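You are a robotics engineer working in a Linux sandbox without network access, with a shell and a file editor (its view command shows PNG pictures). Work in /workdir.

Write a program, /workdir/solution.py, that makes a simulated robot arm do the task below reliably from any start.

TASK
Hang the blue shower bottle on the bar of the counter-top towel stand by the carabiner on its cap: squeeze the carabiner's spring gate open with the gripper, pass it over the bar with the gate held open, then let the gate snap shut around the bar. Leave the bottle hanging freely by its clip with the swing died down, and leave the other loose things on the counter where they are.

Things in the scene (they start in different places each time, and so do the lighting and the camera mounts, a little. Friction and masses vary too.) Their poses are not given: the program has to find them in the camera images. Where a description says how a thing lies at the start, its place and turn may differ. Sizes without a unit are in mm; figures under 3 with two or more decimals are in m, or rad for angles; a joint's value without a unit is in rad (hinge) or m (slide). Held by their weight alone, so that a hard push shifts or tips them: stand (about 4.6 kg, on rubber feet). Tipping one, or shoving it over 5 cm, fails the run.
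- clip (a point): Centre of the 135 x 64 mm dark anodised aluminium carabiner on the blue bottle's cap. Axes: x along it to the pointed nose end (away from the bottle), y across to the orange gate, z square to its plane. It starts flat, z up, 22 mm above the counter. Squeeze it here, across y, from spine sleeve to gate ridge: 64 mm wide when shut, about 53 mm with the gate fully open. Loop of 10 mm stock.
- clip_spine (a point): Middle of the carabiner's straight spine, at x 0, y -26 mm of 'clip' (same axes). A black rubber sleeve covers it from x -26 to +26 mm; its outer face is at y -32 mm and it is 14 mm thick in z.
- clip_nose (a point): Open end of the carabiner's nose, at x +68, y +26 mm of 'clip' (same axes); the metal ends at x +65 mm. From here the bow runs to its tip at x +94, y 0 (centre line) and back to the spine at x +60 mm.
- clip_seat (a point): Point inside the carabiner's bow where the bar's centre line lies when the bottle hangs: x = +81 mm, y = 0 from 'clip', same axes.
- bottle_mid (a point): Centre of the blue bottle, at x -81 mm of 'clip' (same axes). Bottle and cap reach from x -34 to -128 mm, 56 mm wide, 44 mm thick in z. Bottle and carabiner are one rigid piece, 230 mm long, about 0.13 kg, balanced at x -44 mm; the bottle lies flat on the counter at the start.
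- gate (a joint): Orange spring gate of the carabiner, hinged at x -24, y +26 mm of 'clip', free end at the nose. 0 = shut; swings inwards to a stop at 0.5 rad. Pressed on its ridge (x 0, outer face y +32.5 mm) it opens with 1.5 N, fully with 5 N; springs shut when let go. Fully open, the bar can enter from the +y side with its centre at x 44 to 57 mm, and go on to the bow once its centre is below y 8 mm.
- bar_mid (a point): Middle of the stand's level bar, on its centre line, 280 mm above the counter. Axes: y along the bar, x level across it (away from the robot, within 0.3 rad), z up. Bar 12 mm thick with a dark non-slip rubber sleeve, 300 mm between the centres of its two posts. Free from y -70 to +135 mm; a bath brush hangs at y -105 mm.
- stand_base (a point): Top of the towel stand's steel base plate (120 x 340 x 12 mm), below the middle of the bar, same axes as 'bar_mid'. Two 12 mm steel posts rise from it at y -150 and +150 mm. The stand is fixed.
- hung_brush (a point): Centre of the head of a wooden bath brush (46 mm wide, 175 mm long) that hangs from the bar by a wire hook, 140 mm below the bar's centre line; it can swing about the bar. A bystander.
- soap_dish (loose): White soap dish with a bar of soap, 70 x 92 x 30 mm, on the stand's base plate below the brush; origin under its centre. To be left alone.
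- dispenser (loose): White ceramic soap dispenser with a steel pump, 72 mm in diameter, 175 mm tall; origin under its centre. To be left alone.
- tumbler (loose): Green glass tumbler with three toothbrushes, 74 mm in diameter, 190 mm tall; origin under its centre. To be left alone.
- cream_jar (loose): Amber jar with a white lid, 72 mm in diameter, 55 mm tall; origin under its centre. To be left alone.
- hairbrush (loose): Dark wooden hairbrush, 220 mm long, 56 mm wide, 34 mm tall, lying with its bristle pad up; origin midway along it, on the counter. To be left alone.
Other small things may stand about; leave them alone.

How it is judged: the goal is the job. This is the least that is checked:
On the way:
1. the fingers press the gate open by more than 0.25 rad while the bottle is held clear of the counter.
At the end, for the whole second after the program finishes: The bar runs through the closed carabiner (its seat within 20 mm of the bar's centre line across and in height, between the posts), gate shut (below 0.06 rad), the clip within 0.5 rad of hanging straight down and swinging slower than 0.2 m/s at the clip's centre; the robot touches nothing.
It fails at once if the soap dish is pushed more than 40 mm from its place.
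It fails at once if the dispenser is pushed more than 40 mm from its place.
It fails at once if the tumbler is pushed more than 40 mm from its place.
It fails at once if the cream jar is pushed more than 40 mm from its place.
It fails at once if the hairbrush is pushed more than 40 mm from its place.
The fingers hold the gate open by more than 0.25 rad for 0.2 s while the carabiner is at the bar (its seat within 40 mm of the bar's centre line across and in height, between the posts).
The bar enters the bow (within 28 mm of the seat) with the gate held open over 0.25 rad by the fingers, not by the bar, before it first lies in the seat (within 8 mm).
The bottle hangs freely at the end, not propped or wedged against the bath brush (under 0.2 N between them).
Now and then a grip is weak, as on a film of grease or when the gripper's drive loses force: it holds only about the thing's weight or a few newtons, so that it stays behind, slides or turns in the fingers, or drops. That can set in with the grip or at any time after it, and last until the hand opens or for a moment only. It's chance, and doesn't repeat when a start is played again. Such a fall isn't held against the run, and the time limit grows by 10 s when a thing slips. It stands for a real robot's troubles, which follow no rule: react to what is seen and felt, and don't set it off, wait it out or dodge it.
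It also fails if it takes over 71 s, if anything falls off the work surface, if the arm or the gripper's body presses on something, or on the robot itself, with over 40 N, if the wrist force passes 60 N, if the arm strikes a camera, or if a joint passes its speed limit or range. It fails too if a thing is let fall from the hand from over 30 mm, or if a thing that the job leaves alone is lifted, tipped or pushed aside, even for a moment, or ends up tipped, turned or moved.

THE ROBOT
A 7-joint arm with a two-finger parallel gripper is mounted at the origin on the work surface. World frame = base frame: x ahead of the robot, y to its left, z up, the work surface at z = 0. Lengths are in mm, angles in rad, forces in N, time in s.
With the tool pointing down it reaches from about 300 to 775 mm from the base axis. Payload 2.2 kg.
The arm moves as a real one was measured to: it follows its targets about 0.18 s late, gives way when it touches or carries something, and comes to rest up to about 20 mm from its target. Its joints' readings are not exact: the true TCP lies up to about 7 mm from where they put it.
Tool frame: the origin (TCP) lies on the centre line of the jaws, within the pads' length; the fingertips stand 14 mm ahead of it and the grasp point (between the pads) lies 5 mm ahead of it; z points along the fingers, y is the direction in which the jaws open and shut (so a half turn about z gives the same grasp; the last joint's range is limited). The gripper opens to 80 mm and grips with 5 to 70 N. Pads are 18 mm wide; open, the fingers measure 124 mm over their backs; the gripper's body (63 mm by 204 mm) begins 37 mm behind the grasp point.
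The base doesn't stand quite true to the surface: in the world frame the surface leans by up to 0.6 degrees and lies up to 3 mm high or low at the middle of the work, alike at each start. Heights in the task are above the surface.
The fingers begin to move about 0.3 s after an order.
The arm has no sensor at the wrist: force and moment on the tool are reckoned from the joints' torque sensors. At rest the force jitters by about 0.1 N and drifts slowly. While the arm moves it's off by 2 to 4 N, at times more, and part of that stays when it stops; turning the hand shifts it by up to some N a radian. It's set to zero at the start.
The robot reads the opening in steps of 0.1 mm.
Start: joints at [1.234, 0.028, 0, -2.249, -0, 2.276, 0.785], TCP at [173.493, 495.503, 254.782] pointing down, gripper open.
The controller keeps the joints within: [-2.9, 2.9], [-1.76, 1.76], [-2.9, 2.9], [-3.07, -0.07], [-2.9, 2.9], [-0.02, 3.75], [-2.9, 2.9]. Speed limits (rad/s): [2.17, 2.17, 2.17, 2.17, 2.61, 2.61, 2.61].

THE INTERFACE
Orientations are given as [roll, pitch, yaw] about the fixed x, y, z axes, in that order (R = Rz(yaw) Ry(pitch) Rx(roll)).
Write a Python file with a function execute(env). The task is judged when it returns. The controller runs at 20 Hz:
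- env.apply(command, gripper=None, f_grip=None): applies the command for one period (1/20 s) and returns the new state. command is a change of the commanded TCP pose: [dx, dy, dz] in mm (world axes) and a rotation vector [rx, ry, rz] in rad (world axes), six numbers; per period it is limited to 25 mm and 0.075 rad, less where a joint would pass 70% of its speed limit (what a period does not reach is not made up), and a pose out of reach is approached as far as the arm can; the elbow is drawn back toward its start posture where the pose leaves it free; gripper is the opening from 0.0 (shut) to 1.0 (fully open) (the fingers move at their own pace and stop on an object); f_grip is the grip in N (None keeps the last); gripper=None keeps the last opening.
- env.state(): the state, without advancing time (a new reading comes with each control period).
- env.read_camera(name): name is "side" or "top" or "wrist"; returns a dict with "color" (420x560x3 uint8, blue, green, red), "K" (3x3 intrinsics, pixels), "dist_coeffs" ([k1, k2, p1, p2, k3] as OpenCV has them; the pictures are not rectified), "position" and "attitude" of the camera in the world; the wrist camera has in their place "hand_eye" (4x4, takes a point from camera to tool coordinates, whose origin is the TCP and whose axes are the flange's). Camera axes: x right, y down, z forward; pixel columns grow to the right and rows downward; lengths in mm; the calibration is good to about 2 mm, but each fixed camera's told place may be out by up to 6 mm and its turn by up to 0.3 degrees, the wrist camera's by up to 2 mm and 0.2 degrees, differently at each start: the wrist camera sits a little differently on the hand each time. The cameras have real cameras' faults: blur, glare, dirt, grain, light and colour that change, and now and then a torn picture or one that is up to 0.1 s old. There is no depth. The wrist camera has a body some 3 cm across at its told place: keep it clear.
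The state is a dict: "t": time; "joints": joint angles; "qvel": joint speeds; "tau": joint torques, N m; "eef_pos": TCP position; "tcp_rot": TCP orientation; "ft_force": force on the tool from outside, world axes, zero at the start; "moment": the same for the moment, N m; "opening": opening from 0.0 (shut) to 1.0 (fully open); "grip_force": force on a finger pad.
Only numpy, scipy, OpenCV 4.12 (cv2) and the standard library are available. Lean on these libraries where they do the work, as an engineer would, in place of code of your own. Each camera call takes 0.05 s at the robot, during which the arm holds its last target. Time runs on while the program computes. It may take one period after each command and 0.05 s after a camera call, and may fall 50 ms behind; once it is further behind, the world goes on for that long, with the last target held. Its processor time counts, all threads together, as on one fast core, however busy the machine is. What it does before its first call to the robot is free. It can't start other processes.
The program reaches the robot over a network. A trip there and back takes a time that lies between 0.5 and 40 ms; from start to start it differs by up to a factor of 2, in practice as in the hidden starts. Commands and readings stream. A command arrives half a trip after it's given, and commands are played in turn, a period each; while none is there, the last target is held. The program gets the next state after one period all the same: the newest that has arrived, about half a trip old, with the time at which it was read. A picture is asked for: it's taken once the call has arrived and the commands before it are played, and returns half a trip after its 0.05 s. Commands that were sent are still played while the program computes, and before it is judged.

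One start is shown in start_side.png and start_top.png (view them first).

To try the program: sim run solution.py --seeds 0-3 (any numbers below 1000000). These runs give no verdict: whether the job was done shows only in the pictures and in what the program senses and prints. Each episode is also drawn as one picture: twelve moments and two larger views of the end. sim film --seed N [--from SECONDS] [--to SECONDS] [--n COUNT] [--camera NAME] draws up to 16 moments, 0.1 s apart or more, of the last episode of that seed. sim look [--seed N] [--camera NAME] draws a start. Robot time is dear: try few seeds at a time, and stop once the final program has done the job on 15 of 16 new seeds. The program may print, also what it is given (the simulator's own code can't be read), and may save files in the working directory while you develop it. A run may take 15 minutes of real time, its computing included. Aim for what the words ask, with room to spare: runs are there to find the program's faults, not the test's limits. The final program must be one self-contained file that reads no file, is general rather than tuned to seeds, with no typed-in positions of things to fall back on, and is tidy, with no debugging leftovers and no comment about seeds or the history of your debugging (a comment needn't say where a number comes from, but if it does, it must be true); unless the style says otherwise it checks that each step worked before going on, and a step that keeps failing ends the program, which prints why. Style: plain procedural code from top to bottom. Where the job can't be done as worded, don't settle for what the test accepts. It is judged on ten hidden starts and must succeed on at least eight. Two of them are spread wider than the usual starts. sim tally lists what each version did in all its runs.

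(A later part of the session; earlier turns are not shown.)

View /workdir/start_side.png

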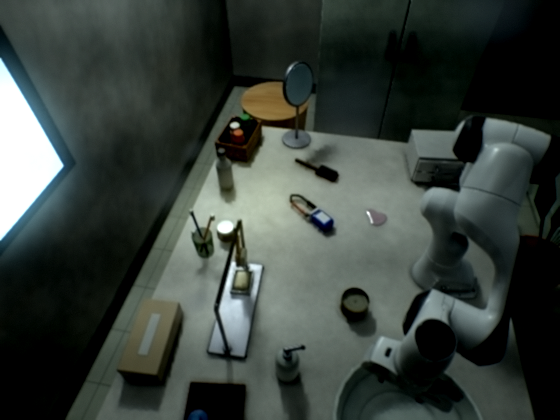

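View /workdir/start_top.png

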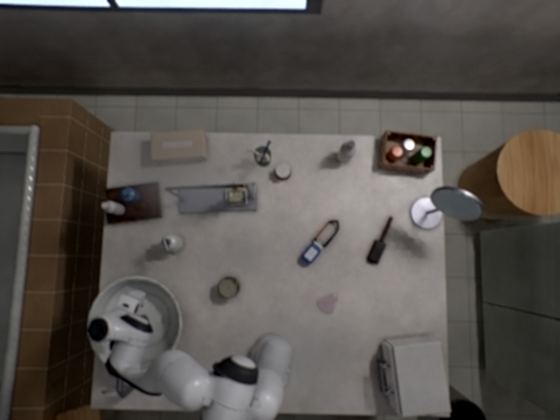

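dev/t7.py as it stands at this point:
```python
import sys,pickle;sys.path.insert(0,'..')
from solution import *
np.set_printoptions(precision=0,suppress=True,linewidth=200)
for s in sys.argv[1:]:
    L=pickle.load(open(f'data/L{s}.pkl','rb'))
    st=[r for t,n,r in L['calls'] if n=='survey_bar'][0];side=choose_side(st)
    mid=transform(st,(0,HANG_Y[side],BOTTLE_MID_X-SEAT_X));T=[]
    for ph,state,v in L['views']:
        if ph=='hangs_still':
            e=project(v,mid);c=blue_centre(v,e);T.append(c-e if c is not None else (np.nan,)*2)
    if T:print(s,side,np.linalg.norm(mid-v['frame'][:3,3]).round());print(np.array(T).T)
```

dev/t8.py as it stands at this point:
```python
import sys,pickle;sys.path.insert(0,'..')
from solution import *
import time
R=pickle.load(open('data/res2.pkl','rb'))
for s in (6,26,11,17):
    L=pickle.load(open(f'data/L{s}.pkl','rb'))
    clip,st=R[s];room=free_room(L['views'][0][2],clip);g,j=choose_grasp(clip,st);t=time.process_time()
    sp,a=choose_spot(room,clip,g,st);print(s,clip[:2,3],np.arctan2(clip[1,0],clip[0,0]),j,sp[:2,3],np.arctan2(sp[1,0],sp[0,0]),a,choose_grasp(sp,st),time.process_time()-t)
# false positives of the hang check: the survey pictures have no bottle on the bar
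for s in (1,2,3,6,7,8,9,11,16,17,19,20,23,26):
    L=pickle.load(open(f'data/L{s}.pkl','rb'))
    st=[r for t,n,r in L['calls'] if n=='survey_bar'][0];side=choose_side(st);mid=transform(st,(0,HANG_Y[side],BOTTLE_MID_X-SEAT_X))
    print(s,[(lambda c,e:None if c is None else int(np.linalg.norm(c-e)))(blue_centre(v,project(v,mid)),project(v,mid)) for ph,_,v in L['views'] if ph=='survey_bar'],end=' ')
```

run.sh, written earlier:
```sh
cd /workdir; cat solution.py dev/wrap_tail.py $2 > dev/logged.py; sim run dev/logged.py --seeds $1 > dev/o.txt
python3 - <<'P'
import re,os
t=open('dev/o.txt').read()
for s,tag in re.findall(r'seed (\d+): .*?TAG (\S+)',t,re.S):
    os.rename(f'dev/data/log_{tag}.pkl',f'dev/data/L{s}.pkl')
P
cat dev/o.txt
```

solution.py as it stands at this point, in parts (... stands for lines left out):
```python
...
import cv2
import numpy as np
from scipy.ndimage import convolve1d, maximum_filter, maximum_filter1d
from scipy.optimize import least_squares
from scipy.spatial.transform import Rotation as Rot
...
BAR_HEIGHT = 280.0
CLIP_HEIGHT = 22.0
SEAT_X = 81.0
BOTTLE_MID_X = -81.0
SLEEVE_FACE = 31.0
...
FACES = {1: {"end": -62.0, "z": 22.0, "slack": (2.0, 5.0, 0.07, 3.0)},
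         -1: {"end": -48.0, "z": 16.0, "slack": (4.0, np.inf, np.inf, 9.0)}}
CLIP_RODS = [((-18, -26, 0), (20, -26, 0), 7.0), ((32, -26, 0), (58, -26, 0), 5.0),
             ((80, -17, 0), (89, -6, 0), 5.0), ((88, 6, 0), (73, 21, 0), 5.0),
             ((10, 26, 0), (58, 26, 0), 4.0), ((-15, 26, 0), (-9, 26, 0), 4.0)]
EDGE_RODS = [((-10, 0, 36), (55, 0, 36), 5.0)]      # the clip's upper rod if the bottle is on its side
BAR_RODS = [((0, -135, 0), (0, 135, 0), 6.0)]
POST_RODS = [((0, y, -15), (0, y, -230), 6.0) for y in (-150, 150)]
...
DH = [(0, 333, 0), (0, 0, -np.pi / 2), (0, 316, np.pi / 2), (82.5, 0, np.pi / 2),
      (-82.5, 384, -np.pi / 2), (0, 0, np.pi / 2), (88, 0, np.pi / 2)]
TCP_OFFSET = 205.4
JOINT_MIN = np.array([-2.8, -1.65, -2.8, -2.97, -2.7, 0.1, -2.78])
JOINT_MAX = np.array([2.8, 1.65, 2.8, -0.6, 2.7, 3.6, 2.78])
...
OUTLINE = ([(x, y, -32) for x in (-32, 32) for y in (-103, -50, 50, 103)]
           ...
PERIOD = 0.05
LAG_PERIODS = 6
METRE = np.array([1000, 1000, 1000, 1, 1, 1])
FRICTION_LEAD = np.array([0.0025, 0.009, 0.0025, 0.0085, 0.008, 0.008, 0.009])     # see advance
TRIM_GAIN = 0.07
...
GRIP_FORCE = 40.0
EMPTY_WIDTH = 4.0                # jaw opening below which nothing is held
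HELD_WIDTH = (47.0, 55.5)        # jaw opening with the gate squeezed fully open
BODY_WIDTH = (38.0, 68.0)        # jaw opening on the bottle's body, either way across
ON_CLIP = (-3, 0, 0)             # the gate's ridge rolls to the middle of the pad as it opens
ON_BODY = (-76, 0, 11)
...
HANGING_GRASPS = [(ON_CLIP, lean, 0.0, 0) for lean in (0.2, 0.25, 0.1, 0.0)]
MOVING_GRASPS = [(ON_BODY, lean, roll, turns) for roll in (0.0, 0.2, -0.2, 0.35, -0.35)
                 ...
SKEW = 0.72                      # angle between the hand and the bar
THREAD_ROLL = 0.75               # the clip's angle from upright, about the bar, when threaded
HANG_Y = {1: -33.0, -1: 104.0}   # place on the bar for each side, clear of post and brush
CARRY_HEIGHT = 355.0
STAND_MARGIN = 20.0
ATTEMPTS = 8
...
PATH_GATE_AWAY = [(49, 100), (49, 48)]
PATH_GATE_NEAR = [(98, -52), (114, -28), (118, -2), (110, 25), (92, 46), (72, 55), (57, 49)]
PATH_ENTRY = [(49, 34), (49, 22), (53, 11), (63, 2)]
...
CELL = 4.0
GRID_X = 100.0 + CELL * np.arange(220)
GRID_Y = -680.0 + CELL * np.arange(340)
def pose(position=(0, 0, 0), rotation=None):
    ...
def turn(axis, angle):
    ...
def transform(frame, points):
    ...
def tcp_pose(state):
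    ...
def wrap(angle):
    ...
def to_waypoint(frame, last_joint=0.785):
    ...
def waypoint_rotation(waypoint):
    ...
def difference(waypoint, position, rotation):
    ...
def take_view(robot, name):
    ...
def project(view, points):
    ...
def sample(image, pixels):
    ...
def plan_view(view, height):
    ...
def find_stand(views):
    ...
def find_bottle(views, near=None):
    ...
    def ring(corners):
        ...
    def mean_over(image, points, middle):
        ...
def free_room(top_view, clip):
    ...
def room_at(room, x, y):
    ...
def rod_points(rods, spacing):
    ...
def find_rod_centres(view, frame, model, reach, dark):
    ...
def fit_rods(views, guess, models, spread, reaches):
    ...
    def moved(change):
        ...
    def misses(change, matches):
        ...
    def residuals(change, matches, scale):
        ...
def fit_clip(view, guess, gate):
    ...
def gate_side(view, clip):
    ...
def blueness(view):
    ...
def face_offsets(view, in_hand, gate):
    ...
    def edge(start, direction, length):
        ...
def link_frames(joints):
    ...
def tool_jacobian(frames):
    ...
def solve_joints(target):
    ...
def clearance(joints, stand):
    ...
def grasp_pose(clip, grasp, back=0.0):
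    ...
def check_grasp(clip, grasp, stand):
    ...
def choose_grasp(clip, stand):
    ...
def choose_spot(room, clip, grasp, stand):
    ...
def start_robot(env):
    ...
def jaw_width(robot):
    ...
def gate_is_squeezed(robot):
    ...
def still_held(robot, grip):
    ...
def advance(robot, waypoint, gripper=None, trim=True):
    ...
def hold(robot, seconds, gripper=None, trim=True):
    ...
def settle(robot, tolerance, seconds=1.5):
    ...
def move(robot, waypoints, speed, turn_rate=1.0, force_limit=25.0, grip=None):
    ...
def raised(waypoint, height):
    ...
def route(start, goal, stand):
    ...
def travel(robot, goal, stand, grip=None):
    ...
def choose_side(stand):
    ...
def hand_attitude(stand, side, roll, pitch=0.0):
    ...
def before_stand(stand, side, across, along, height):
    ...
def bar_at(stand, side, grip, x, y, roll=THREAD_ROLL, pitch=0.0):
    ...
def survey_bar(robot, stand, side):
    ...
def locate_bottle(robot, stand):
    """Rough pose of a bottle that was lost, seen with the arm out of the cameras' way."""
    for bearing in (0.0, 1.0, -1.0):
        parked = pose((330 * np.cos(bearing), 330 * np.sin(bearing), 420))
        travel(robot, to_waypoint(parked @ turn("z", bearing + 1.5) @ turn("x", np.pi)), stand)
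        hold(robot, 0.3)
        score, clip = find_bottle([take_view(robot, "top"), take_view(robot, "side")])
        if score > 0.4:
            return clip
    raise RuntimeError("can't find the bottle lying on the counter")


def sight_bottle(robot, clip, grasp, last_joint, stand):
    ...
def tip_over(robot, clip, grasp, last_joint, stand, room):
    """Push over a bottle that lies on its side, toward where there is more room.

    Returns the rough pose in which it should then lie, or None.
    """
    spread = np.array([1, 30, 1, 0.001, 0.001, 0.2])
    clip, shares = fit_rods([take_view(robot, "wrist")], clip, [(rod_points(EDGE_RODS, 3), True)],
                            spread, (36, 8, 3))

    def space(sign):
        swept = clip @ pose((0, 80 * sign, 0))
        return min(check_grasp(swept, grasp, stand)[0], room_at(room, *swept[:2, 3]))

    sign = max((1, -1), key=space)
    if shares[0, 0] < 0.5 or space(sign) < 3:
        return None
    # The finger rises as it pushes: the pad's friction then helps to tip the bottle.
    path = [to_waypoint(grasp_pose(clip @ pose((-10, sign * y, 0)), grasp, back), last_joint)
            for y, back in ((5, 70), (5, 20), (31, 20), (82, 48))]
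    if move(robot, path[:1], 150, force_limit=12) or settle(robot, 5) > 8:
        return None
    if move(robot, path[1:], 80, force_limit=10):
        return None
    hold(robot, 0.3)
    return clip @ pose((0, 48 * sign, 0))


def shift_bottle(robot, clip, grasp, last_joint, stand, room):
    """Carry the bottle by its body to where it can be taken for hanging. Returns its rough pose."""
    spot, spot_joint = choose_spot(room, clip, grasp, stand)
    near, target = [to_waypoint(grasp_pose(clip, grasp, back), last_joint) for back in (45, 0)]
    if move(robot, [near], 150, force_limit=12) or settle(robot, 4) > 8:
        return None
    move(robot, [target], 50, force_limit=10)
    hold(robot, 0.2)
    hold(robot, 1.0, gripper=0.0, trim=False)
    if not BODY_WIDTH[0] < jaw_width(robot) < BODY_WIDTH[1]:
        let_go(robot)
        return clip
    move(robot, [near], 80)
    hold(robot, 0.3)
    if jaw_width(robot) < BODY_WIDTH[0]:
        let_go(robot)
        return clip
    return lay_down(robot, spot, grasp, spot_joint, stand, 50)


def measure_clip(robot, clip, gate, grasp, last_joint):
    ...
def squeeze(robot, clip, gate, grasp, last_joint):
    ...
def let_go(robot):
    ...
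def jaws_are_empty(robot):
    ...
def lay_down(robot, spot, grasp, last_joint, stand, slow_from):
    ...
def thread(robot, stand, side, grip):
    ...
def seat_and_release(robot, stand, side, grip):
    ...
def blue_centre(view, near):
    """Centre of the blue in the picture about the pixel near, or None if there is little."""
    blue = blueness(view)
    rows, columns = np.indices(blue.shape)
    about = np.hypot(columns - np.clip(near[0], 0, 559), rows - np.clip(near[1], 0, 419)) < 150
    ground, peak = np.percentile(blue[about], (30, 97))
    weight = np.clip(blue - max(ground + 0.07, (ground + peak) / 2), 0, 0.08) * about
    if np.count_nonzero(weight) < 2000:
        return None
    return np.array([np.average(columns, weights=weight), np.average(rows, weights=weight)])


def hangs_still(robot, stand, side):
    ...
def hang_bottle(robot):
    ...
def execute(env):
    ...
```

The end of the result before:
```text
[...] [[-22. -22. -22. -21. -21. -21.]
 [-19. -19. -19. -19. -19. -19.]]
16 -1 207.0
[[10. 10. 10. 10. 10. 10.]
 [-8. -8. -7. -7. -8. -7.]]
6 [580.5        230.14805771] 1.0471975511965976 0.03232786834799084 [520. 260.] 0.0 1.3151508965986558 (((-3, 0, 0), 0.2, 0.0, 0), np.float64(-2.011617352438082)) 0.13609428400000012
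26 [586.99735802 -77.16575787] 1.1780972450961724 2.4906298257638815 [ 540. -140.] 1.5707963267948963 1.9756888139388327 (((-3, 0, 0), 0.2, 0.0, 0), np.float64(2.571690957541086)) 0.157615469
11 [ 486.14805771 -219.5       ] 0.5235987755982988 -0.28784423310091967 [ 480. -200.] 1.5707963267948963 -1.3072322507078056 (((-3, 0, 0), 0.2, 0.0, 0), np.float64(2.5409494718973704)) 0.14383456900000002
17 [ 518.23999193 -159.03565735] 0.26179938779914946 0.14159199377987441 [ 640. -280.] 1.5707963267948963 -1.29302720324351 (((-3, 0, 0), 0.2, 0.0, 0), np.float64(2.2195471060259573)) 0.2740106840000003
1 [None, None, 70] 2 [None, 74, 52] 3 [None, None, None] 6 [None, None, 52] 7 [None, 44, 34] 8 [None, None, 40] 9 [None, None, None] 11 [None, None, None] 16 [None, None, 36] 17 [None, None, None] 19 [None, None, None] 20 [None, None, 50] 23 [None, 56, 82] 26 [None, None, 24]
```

```bash
cd /workdir/dev; cat > t9.py <<'E'
import sys,pickle;sys.path.insert(0,'..')
from solution import *
ims=[]
for s in (1,2,3,6,7,8,9,11,16,17,19,20,23,26):
    L=pickle.load(open(f'data/L{s}.pkl','rb'))
    st=[r for t,n,r in L['calls'] if n=='survey_bar'][0];side=choose_side(st);mid=transform(st,(0,HANG_Y[side],BOTTLE_MID_X-SEAT_X))
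    out=[]
    for v in [[v for ph,_,v in L['views'] if ph=='survey_bar'][-1]]+[v for ph,_,v in L['views'] if ph=='hangs_still'][-1:]:
        e=project(v,mid);b=blueness(v);r,c=np.indices(b.shape);ab=np.hypot(c-np.clip(e[0],0,559),r-np.clip(e[1],0,419))<150
        out.append((np.percentile(b[ab],(30,90,97)).round(2),e.round(),int(((b>np.percentile(b[ab],30)+.15)&ab).sum())))
        if s in(2,6,7,20,26,16):
            im=v['image'].copy();cv2.circle(im,tuple(e.astype(int)),150,(0,255,0),2);ims.append(cv2.resize(im,None,fx=.55,fy=.55))
    print(s,*out)
cv2.imwrite('../m.png',np.vstack([np.hstack(ims[i:i+4]) for i in(0,4,8)]))
E
python3 t9.py
```

View /workdir/m.png

```text
1 (array([-0.05, -0.01,  0.02]), array([222., 115.]), 1002) (array([-0.03,  0.34,  0.44]), array([226., 102.]), 12549)
2 (array([-0.1 , -0.04,  0.13]), array([346., 146.]), 2708) (array([-0.09,  0.24,  0.3 ]), array([300.,  99.]), 13093)
3 (array([-0.07, -0.01,  0.  ]), array([232., 116.]), 377)
6 (array([-0.03,  0.  ,  0.06]), array([232., 117.]), 1563) (array([-0.04,  0.33,  0.41]), array([227.,  97.]), 12527)
7 (array([0.01, 0.06, 0.13]), array([210., 141.]), 1888) (array([0.  , 0.39, 0.47]), array([148., 111.]), 11959)
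8 (array([-0.07, -0.03, -0.  ]), array([357., 156.]), 512)
9 (array([-0.07, -0.02,  0.  ]), array([239., 111.]), 410) (array([-0.05,  0.23,  0.27]), array([227., 104.]), 12190)
11 (array([-0.05, -0.01,  0.  ]), array([382., 181.]), 618) (array([-0.04,  0.37,  0.42]), array([372., 122.]), 12911)
16 (array([-0.06, -0.  ,  0.02]), array([237., 111.]), 969) (array([-0.06,  0.34,  0.43]), array([221., 110.]), 13875)
17 (array([-0.17, -0.12, -0.1 ]), array([347., 151.]), 895) (array([-0.17,  0.27,  0.35]), array([297., 112.]), 12556)
19 (array([-0.05, -0.01,  0.  ]), array([220., 113.]), 449) (array([-0.05,  0.31,  0.39]), array([227., 109.]), 12505)
20 (array([-0.02,  0.02,  0.06]), array([235., 113.]), 1576) (array([-0.03,  0.42,  0.48]), array([199., 102.]), 14682)
23 (array([-0.08, -0.01,  0.  ]), array([361., 154.]), 1377) (array([-0.07,  0.32,  0.38]), array([324., 106.]), 14389)
26 (array([-0.11, -0.05, -0.03]), array([346., 155.]), 323) (array([-0.1 ,  0.14,  0.21]), array([297., 108.]), 11630)
```

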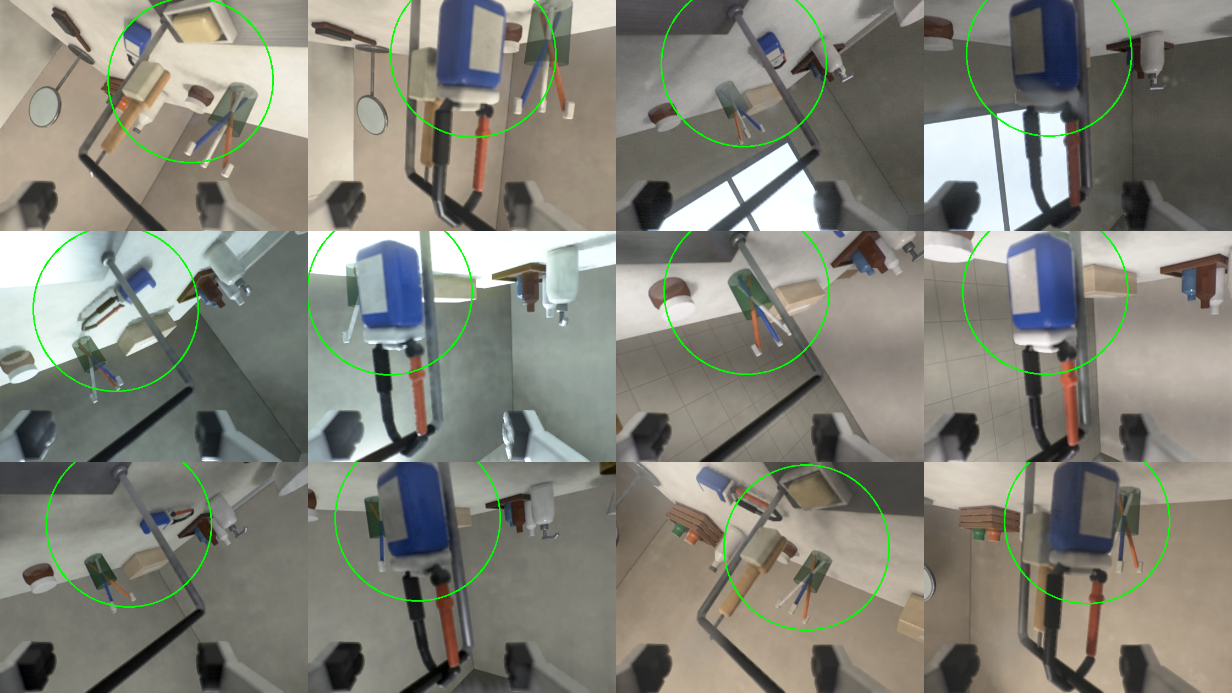

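```bash
cd /workdir && sed -i 's/max(ground + 0.07, (ground + peak) \/ 2)/max(ground + 0.12, (ground + peak) \/ 2)/; s/np.count_nonzero(weight) < 2000/np.count_nonzero(weight) < 6000/' solution.py && (cd dev; python3 t7.py 6 26 2 23 1 9 17 19 20 7 11 16 | grep -c nan; python3 t8.py | tail -1); echo; bash dev/run.sh 8,23 dev/drop_tail.py | grep -v "settle\|find_bottle\|fit_rods"
```

```text
0
1 [None, None, None] 2 [None, None, None] 3 [None, None, None] 6 [None, None, None] 7 [None, None, None] 8 [None, None, None] 9 [None, None, None] 11 [None, None, None] 16 [None, None, None] 17 [None, None, None] 19 [None, None, None] 20 [None, None, None] 23 [None, None, None] 26 [None, None, None] 
seed 8: ran (65.05 s, 0.58 s of it while the program computed)
  peaks (forces smoothed over 0.04 s; joint_speed as a share of its limit): {'wrist_N': 16.29, 'joint_speed': 0.69}
  printed:
    0.3 find_stand [0.96, [452.75, 345.24, 280.0, 0.0, 0.0, 0.27]]
    6.9 survey_bar [459.55, 350.02, 293.58, 0.01, -0.01, 0.28]
    6.9 choose_grasp [[[-3, 0, 0], 0.2, 0.0, 0], 1.95]
    12.1 sight_bottle [[528.8, -145.16, 29.53, 0.0, 0.0, 2.27], 1]
    13.8 measure_clip [528.61, -142.74, 29.05, 0.01, 0.01, 2.27]
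    18.0 squeeze {'clip': [-1.11, 4.93, 4.1, 3.14, 0.2, 3.13], 'gate': 1, 'lean': 0.2, 'face': [0.0, -0.05, 0.0, 37.1]}
    19.1 still_held True
    21.4 still_held False
    21.4 move grip
    21.4 thread False
    the bottle slipped out; looking for it
    25.3 locate_bottle [508.26, 165.31, 22.0, 0.0, 0.0, 0.65]
    25.3 choose_grasp [[[-76, 0, 11], 0.0, 0.0, 0], -2.75]
    29.1 sight_bottle [[511.27, 162.24, 38.05, -0.0, 0.0, 0.72], 1]
    laying the bottle elsewhere for a better grasp
    29.2 choose_spot [[380.0, -20.0, 22.0, 0.0, 0.0, -0.79], -1.47]
    39.0 move blocked
    40.0 lay_down [380.0, -20.0, 22.0, 0.0, 0.0, -0.79]
    40.0 shift_bottle [380.0, -20.0, 22.0, 0.0, 0.0, -0.79]
    40.0 choose_grasp [[[-3, 0, 0], 0.2, 0.0, 0], -1.99]
    43.5 sight_bottle [[391.28, -34.87, 28.31, 0.0, -0.0, -0.77], 1]
    45.1 measure_clip [390.87, -32.16, 28.52, 0.01, -0.0, -0.77]
    48.7 squeeze {'clip': [1.42, 5.44, 4.86, -3.14, 0.2, -3.14], 'gate': 1, 'lean': 0.2, 'face': [0.0, 0.05, 0.0, 36.7]}
    49.7 still_held True
    53.3 still_held True
    55.9 still_held True
    57.6 thread True
    62.2 seat_and_release None
    63.7 hangs_still True
    the bottle hangs on the bar
    TAG 438.50
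seed 23: ran (48.88 s, 1.32 s of it while the program computed)
  peaks (forces smoothed over 0.04 s; joint_speed as a share of its limit): {'wrist_N': 3.42, 'joint_speed': 0.6}
  printed:
    0.3 find_stand [0.9, [641.08, 186.99, 280.0, 0.0, 0.0, -0.15]]
    7.8 survey_bar [647.59, 194.98, 291.77, 0.01, -0.01, -0.12]
    7.8 choose_grasp [[[-3, 0, 0], 0.2, 0.0, 0], -2.32]
    12.3 sight_bottle [[480.82, -258.77, 27.17, 0.0, -0.0, -0.47], 1]
    14.0 measure_clip [480.9, -256.7, 28.19, 0.01, -0.01, -0.46]
    17.6 squeeze {'clip': [1.0, 4.88, 6.13, -3.13, 0.2, -3.08], 'gate': 1, 'lean': 0.2, 'face': [0.0, 0.2, 0.0, 37.6]}
    18.7 still_held True
    22.7 still_held True
    25.1 still_held False
    26.1 thread False
    the bottle slipped out; looking for it
    29.8 locate_bottle [401.17, 53.0, 22.0, 0.0, 0.0, -2.75]
    29.8 choose_grasp [[[-3, 0, 0], 0.2, 0.0, 0], 0.82]
    32.5 sight_bottle [[401.76, 71.04, 22.0, 0.0, 0.0, -2.88], None]
    the bottle seems to lie on its side; tipping it over
    37.5 tip_over [388.78, 97.64, 22.0, -0.0, 0.0, -2.76]
    37.5 choose_grasp [[[-3, 0, 0], 0.2, 0.0, 0], 0.79]
    40.0 sight_bottle [None, None]
    the bottle isn't where it was expected; looking for it
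    stopped: can't find the bottle lying on the counter
    TAG 429.40
seed 8 drawn, picture: /workdir/pics/film_64_8.png
seed 23 drawn, picture: /workdir/pics/film_64_23.png
2 run
```

```bash
cd /workdir && sim film --seed 23 --from 34 --to 38.5 --n 12 --camera wrist; grep find_bottle dev/o.txt | tail -6; cd dev; python3 - <<'E'
import pickle,numpy as np
L=pickle.load(open('data/L8.pkl','rb'))
for ph,w,d,s in L['steps']:
    if 37.8<s['t']<39.6: print(round(s['t'],2),ph,w[2].round(1),s['eef_pos'][2].round(1),s['ft_force'].round(1),round(s['opening']*80,1))
E
```

View /workdir/pics/film_64_23.png

View /workdir/pics/film_64_8.png

```text
picture: /workdir/pics/part_5_23.png
    32.5 find_bottle [0.47, [401.76, 71.04, 22.0, 0.0, 0.0, -2.88]]
    40.0 find_bottle [0.21, [446.61, 42.05, 22.0, 0.0, 0.0, -2.11]]
    40.0 find_bottle [0.19, [446.61, 46.05, 22.0, 0.0, 0.0, -2.11]]
    42.5 find_bottle [0.36, [646.57, 688.31, 22.0, 0.0, 0.0, 1.44]]
    44.6 find_bottle [0.35, [646.57, 692.31, 22.0, 0.0, 0.0, 1.44]]
    47.6 find_bottle [0.36, [650.57, 680.31, 22.0, 0.0, 0.0, 1.44]]
37.84 lay_down 74.5 82.9 [ 4.2  0.6 -2. ] 55.3
37.89 lay_down 70.0 82.8 [ 4.6  0.4 -1.6] 55.3
37.94 lay_down 65.7 82.2 [ 5.   1.1 -2.3] 55.3
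37.99 lay_down 62.2 80.7 [ 6.7  0.4 -1.9] 55.3
38.04 lay_down 60.0 78.4 [ 7.2  3.1 -2.2] 55.3
38.09 lay_down 59.2 75.3 [ 5.3  2.  -0.3] 55.3
38.14 lay_down 59.0 71.8 [ 5.2  0.8 -0.2] 55.3
38.19 lay_down 58.8 68.0 [ 6.   0.3 -2. ] 55.3
38.24 lay_down 58.1 64.5 [ 6.   1.3 -1.4] 55.3
38.29 lay_down 56.6 61.3 [ 4.8  2.9 -1.5] 55.3
38.34 lay_down 54.5 58.9 [ 5.5  3.2 -1.7] 55.3
38.39 lay_down 52.3 57.2 [ 5.9 -0.5 -0.9] 55.3
38.44 lay_down 50.0 55.9 [ 6.3  0.9 -1.3] 55.3
38.49 lay_down 47.8 54.8 [ 6.3 -0.3 -2.1] 55.3
38.54 lay_down 45.5 53.7 [ 6.1 -1.1 -2.7] 55.3
38.59 lay_down 43.3 52.3 [ 6.4  0.8 -1.6] 55.3
38.64 lay_down 41.3 51.5 [5.6 1.4 6.2] 55.3
38.69 lay_down 39.9 51.6 [3.6 1.6 9.7] 55.3
38.74 lay_down 39.2 51.5 [ 2.7  1.4 10.7] 55.3
38.79 lay_down 39.0 51.5 [ 2.2  1.4 13.6] 55.3
38.84 lay_down 39.2 51.5 [ 0.9  1.5 15.5] 55.3
38.89 lay_down 39.9 51.5 [ 1.   1.2 15.9] 55.3
38.94 lay_down 41.3 51.5 [ 2.1  1.8 14.8] 55.3
38.99 lay_down 43.3 51.5 [ 2.3  2.2 14.9] 55.3
39.04 lay_down 45.5 51.5 [ 2.3  2.1 14.9] 55.3
39.09 lay_down 45.5 51.5 [ 2.3  2.2 14.9] 55.3
39.14 lay_down 45.5 51.5 [ 2.4  2.2 14.9] 55.3
39.19 lay_down 45.5 51.5 [ 2.3  2.2 14.9] 55.3
39.24 lay_down 45.5 51.5 [ 2.3  2.2 14.8] 55.3
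39.29 lay_down 45.5 51.5 [ 2.3  2.2 14.8] 55.3
39.34 lay_down 45.5 51.5 [ 2.3  2.1 14.8] 55.3
39.39 lay_down 45.5 51.5 [ 2.2  2.2 14.9] 55.3
39.44 lay_down 45.5 51.5 [ 2.3  2.2 14.8] 55.3
39.49 lay_down 45.5 51.5 [ 2.2  2.2 14.9] 55.3
39.54 lay_down 45.5 51.5 [ 2.2  2.2 14.8] 55.3
39.59 lay_down 45.5 51.4 [6.4 1.6 1.1] 56.0
```

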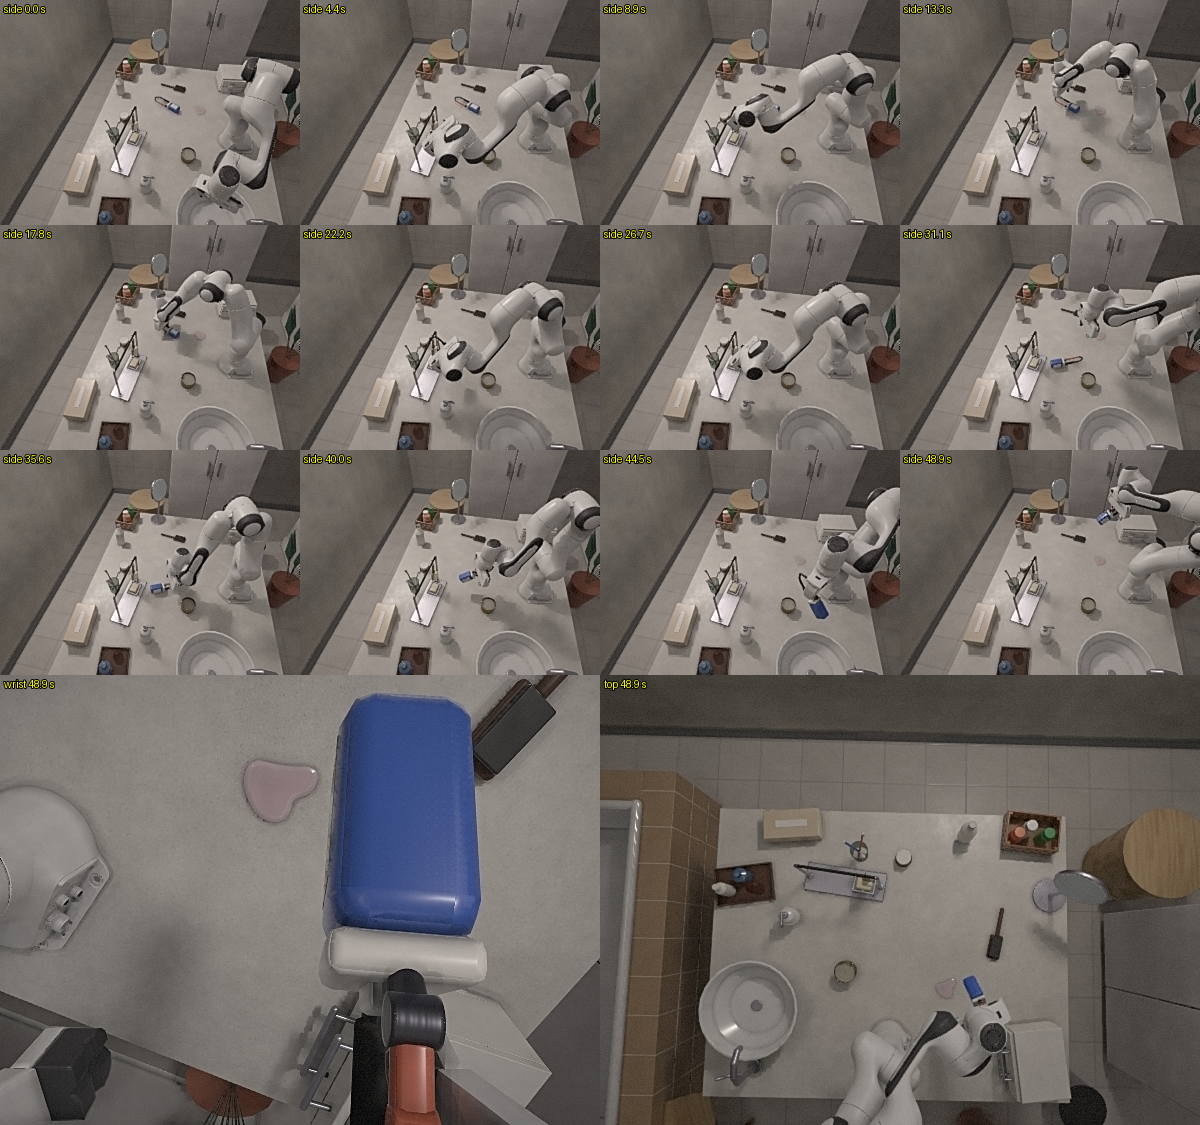

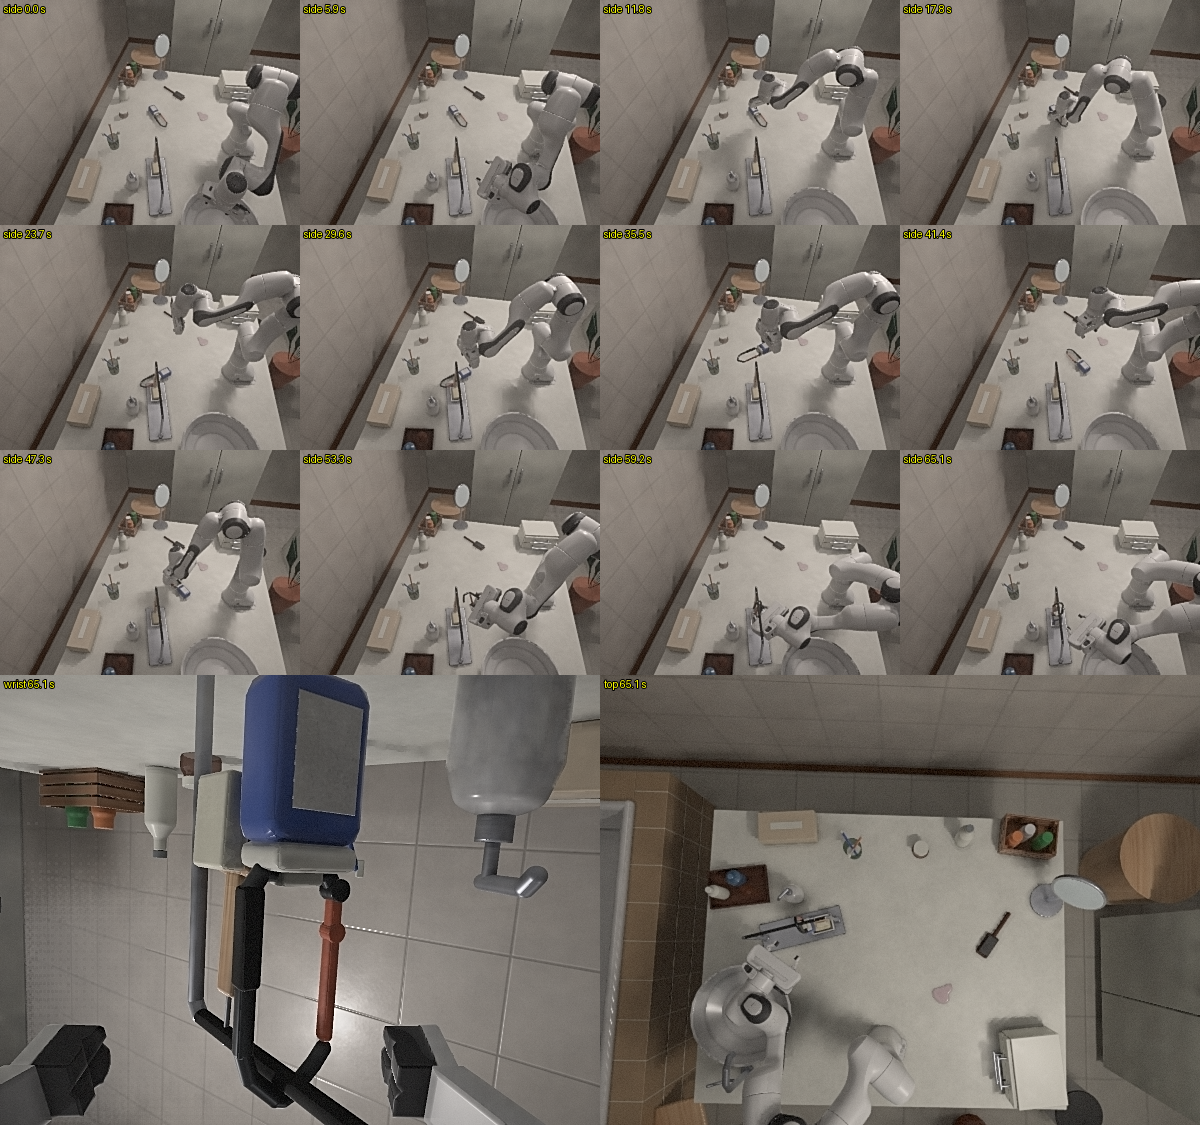

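View /workdir/pics/part_5_23.png

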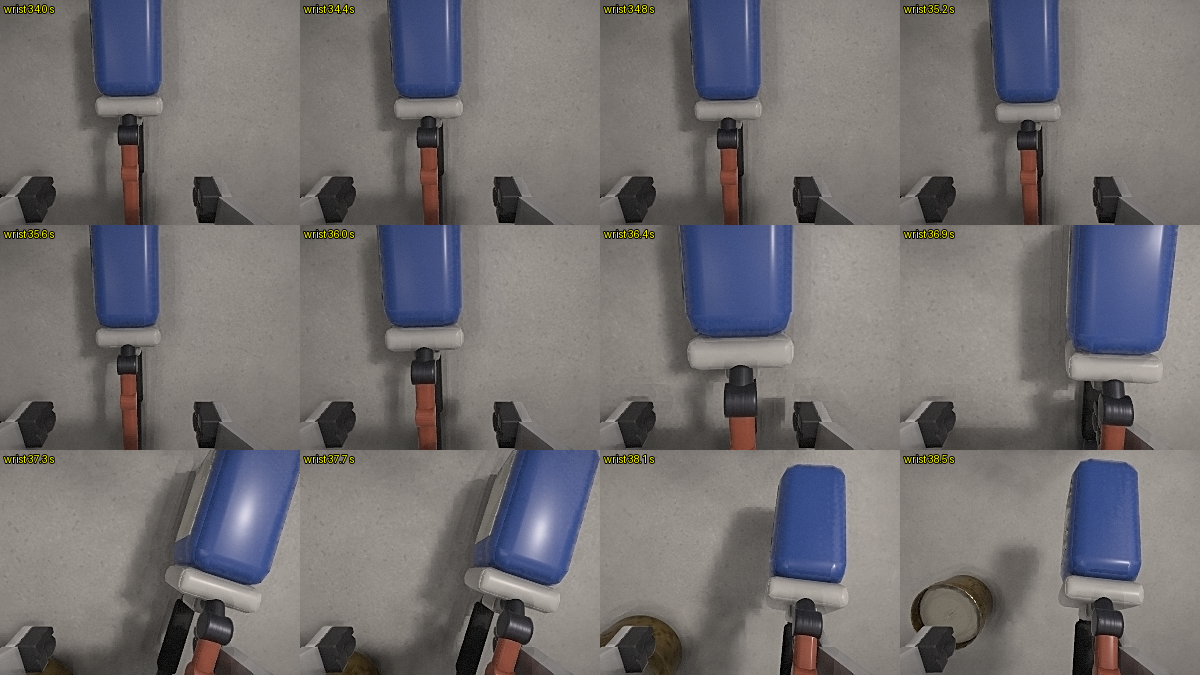

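```bash
cd /workdir && python3 - <<'E'
s=open('solution.py').read()
def rep(a,b,n=1):
    global s
    assert s.count(a)==n,(a,s.count(a))
    s=s.replace(a,b)
rep('''    # The finger rises as it pushes: the pad's friction then helps to tip the bottle.
    path = [to_waypoint(grasp_pose(clip @ pose((-10, sign * y, 0)), grasp, back), last_joint)
            for y, back in ((5, 70), (5, 20), (31, 20), (82, 48))]
''','''    # One pad pushes the upper rod, rising with it so that friction doesn't hold it down, and
    # then steps back so that it can't hook the loop.
    path = [to_waypoint(grasp_pose(clip @ pose((-18, sign * y, 0)), grasp, back), last_joint)
            for y, back in ((8, 80), (8, 37), (32, 37), (58, 48), (88, 46), (60, 50))]
''')
rep('''    hold(robot, 0.3)
    return clip @ pose((0, 48 * sign, 0))''','''    return clip @ pose((0, 55 * sign, 0))''')
rep("swept = clip @ pose((0, 80 * sign, 0))","swept = clip @ pose((0, 88 * sign, 0))")
rep('''    return lay_down(robot, spot, grasp, spot_joint, stand, 50)''','''    spot[2, 3] = clip[2, 3]
    return lay_down(robot, spot, grasp, spot_joint, stand, 50)''')
open('solution.py','w').write(s)
E
cat > dev/drop2_tail.py <<'E'
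_adv2=advance;_w={'on':False,'n':0}
_sh=still_held
def still_held(robot,grip):
    r=_sh(robot,grip)
    if robot['state']['eef_pos'][2]>150:_w['on']=True
    return r
def advance(robot,w,gripper=None,trim=True):
    if _w['on'] and _w['n']<9:
        _w['n']+=1;gripper=0.85 if _w['n']<9 else 0.
    return _adv2(robot,w,gripper,trim)
E
bash dev/run.sh 4,8,12,23 dev/drop2_tail.py | grep -v "settle\|find_bottle\|fit_rods\|still_held\|survey\|find_stand"
```

```text
seed 4: ran (59.15 s, 0.72 s of it while the program computed)
  peaks (forces smoothed over 0.04 s; joint_speed as a share of its limit): {'wrist_N': 3.27, 'joint_speed': 0.56}
  printed:
    7.7 choose_grasp [[[-3, 0, 0], 0.2, 0.0, 0], 1.66]
    12.9 sight_bottle [[533.41, -246.05, 26.79, 0.0, 0.0, 2.32], 1]
    14.6 measure_clip [533.37, -245.07, 26.7, 0.01, 0.01, 2.32]
    18.4 squeeze {'clip': [-0.59, 5.27, 3.98, 3.14, 0.2, 3.14], 'gate': 1, 'lean': 0.2, 'face': [0.0, 0.0, 0.0, 36.2]}
    26.4 move grip
    26.9 thread False
    the bottle slipped out; looking for it
    30.5 locate_bottle [329.76, 119.04, 22.0, 0.0, 0.0, -2.88]
    30.5 choose_grasp [[[-3, 0, 0], 0.0, 0.0, 0], 0.87]
    33.3 sight_bottle [[337.46, 116.57, 31.88, -0.0, -0.0, -2.86], -1]
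    34.9 measure_clip [336.87, 118.48, 30.54, -0.01, 0.0, -2.85]
    39.5 squeeze {'clip': [-0.8, -4.17, 2.82, 3.14, -0.0, 3.14], 'gate': -1, 'lean': -0.0, 'face': [0.0, -0.25, -0.01, 47.8]}
    51.8 thread True
    56.1 seat_and_release None
    57.8 hangs_still True
    the bottle hangs on the bar
    TAG 407.65
seed 8: stopped at 71.00 s: out of time (71.0 s, 0.78 s of it while the program computed)
  peaks (forces smoothed over 0.04 s; joint_speed as a share of its limit): {'wrist_N': 4.23, 'joint_speed': 0.67}
  printed:
    7.1 choose_grasp [[[-3, 0, 0], 0.2, 0.0, 0], 1.95]
    12.4 sight_bottle [[528.8, -145.13, 29.5, 0.0, 0.0, 2.27], 1]
    14.0 measure_clip [528.59, -142.73, 29.05, 0.01, 0.01, 2.27]
    18.3 squeeze {'clip': [-1.09, 4.83, 4.1, 3.14, 0.2, 3.13], 'gate': 1, 'lean': 0.2, 'face': [0.05, 0.46, 0.01, 37.0]}
    26.0 move grip
    26.5 thread False
    the bottle slipped out; looking for it
    30.4 locate_bottle [195.74, 106.69, 22.0, 0.0, 0.0, -2.49]
    30.4 choose_grasp [[[-76, 0, 11], -0.3, 0.0, 0], 0.75]
    33.0 sight_bottle [[203.33, 106.48, 29.4, -0.0, -0.0, -2.53], -1]
    laying the bottle elsewhere for a better grasp
    33.1 choose_spot [[360.0, -80.0, 22.0, 0.0, 0.0, -1.96], 0.25]
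    43.7 lay_down [360.0, -80.0, 29.4, 0.0, 0.0, -1.96]
    43.7 shift_bottle [360.0, -80.0, 29.4, 0.0, 0.0, -1.96]
    43.7 choose_grasp [[[-3, 0, 0], 0.2, 0.0, 0], -1.55]
    47.4 sight_bottle [[352.19, -85.65, 28.19, -0.0, -0.0, -2.01], -1]
    49.3 measure_clip [353.52, -82.04, 29.15, -0.01, 0.0, -2.0]
    54.0 squeeze {'clip': [3.61, -5.14, 4.81, 3.14, 0.2, 3.14], 'gate': -1, 'lean': 0.2, 'face': [3.2, -0.76, -0.01, 48.7]}
    65.0 thread True
    69.5 seat_and_release None
    TAG 438.50
seed 12: stopped at 71.00 s: out of time (71.0 s, 0.81 s of it while the program computed)
  peaks (forces smoothed over 0.04 s; joint_speed as a share of its limit): {'wrist_N': 6.68, 'joint_speed': 0.69}
  printed:
    7.4 choose_grasp [[[-3, 0, 0], 0.2, 0.0, 0], -1.37]
    12.4 sight_bottle [[554.67, -286.95, 20.54, 0.0, -0.0, -1.67], 1]
    14.3 measure_clip [556.26, -284.84, 23.49, 0.0, -0.0, -1.67]
    19.3 squeeze None
    the grip on the clip isn't good; taking it again
    20.1 choose_grasp [[[-3, 0, 0], 0.2, 0.0, 0], -1.42]
    22.2 sight_bottle [[550.58, -285.42, 20.8, 0.0, -0.0, -1.72], 1]
    23.8 measure_clip [552.04, -283.32, 23.4, 0.0, -0.0, -1.72]
    27.6 squeeze None
    the grip on the clip isn't good; taking it again
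    28.3 choose_grasp [[[-3, 0, 0], 0.2, 0.0, 0], -1.39]
    30.6 sight_bottle [[548.37, -283.91, 20.57, 0.0, -0.0, -1.74], 1]
    32.2 measure_clip [550.69, -279.21, 25.76, 0.0, -0.01, -1.73]
    35.9 squeeze {'clip': [5.43, 4.77, 7.39, -3.13, 0.2, -3.09], 'gate': 1, 'lean': 0.2, 'face': [0.0, 0.45, 0.0, 37.7]}
    42.9 move grip
    43.5 thread False
    the bottle slipped out; looking for it
    47.1 locate_bottle [315.74, 82.69, 22.0, 0.0, 0.0, -2.49]
    47.1 choose_grasp [[[-3, 0, 0], 0.0, 0.0, 0], 0.39]
    49.5 sight_bottle [[321.17, 113.0, 22.0, 0.0, 0.0, -2.75], None]
    the bottle seems to lie on its side; tipping it over
    54.5 tip_over [356.81, 45.95, 22.0, -0.0, 0.0, -2.62]
    54.5 choose_grasp [[[-3, 0, 0], 0.1, 0.0, 0], 0.88]
    56.9 sight_bottle [[350.22, 26.53, 29.69, 0.0, -0.0, -2.77], 1]
    58.5 measure_clip [350.28, 28.41, 30.42, 0.01, 0.0, -2.78]
    63.4 squeeze {'clip': [1.22, 5.51, 3.74, 3.14, 0.1, 3.14], 'gate': 1, 'lean': 0.1, 'face': [0.0, 0.05, 0.0, 36.3]}
    TAG 426.12
seed 23: ran (69.1 s, 0.57 s of it while the program computed)
  peaks (forces smoothed over 0.04 s; joint_speed as a share of its limit): {'wrist_N': 3.57, 'joint_speed': 0.58}
  printed:
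    7.7 choose_grasp [[[-3, 0, 0], 0.2, 0.0, 0], -2.32]
    12.1 sight_bottle [[480.77, -258.72, 27.29, 0.0, -0.0, -0.47], 1]
    13.7 measure_clip [480.8, -256.62, 28.67, 0.01, -0.01, -0.47]
    17.4 squeeze {'clip': [1.13, 4.84, 6.06, -3.13, 0.2, -3.09], 'gate': 1, 'lean': 0.2, 'face': [0.05, 0.66, 0.01, 37.2]}
    23.5 move grip
    24.0 thread False
    the bottle slipped out; looking for it
    27.6 locate_bottle [303.69, 50.57, 22.0, 0.0, 0.0, 3.01]
    27.6 choose_grasp [[[-76, 0, 11], 0.0, 0.0, 0], 1.02]
    30.7 sight_bottle [[307.09, 49.19, 31.02, -0.0, -0.0, 3.01], -1]
    laying the bottle elsewhere for a better grasp
    30.7 choose_spot [[500.0, -160.0, 22.0, 0.0, 0.0, 3.14], 0.51]
    40.9 lay_down [500.0, -160.0, 31.02, 0.0, 0.0, 3.14]
    40.9 shift_bottle [500.0, -160.0, 31.02, 0.0, 0.0, 3.14]
    40.9 choose_grasp [[[-3, 0, 0], 0.2, 0.0, 0], 0.04]
    44.1 sight_bottle [[496.38, -155.16, 31.44, -0.0, 0.0, 3.1], -1]
    45.9 measure_clip [496.46, -153.95, 29.48, -0.01, -0.0, 3.1]
    49.9 squeeze {'clip': [0.67, -5.06, 3.72, 3.14, 0.2, 3.14], 'gate': -1, 'lean': 0.2, 'face': [-0.1, -0.85, 0.0, 51.9]}
    61.7 thread True
    66.2 seat_and_release None
    67.8 hangs_still True
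    the bottle hangs on the bar
    TAG 429.40
seed 4 drawn, picture: /workdir/pics/film_68_4.png
seed 8 drawn, picture: /workdir/pics/film_68_8.png
seed 12 drawn, picture: /workdir/pics/film_68_12.png
seed 23 drawn, picture: /workdir/pics/film_68_23.png
4 run
```

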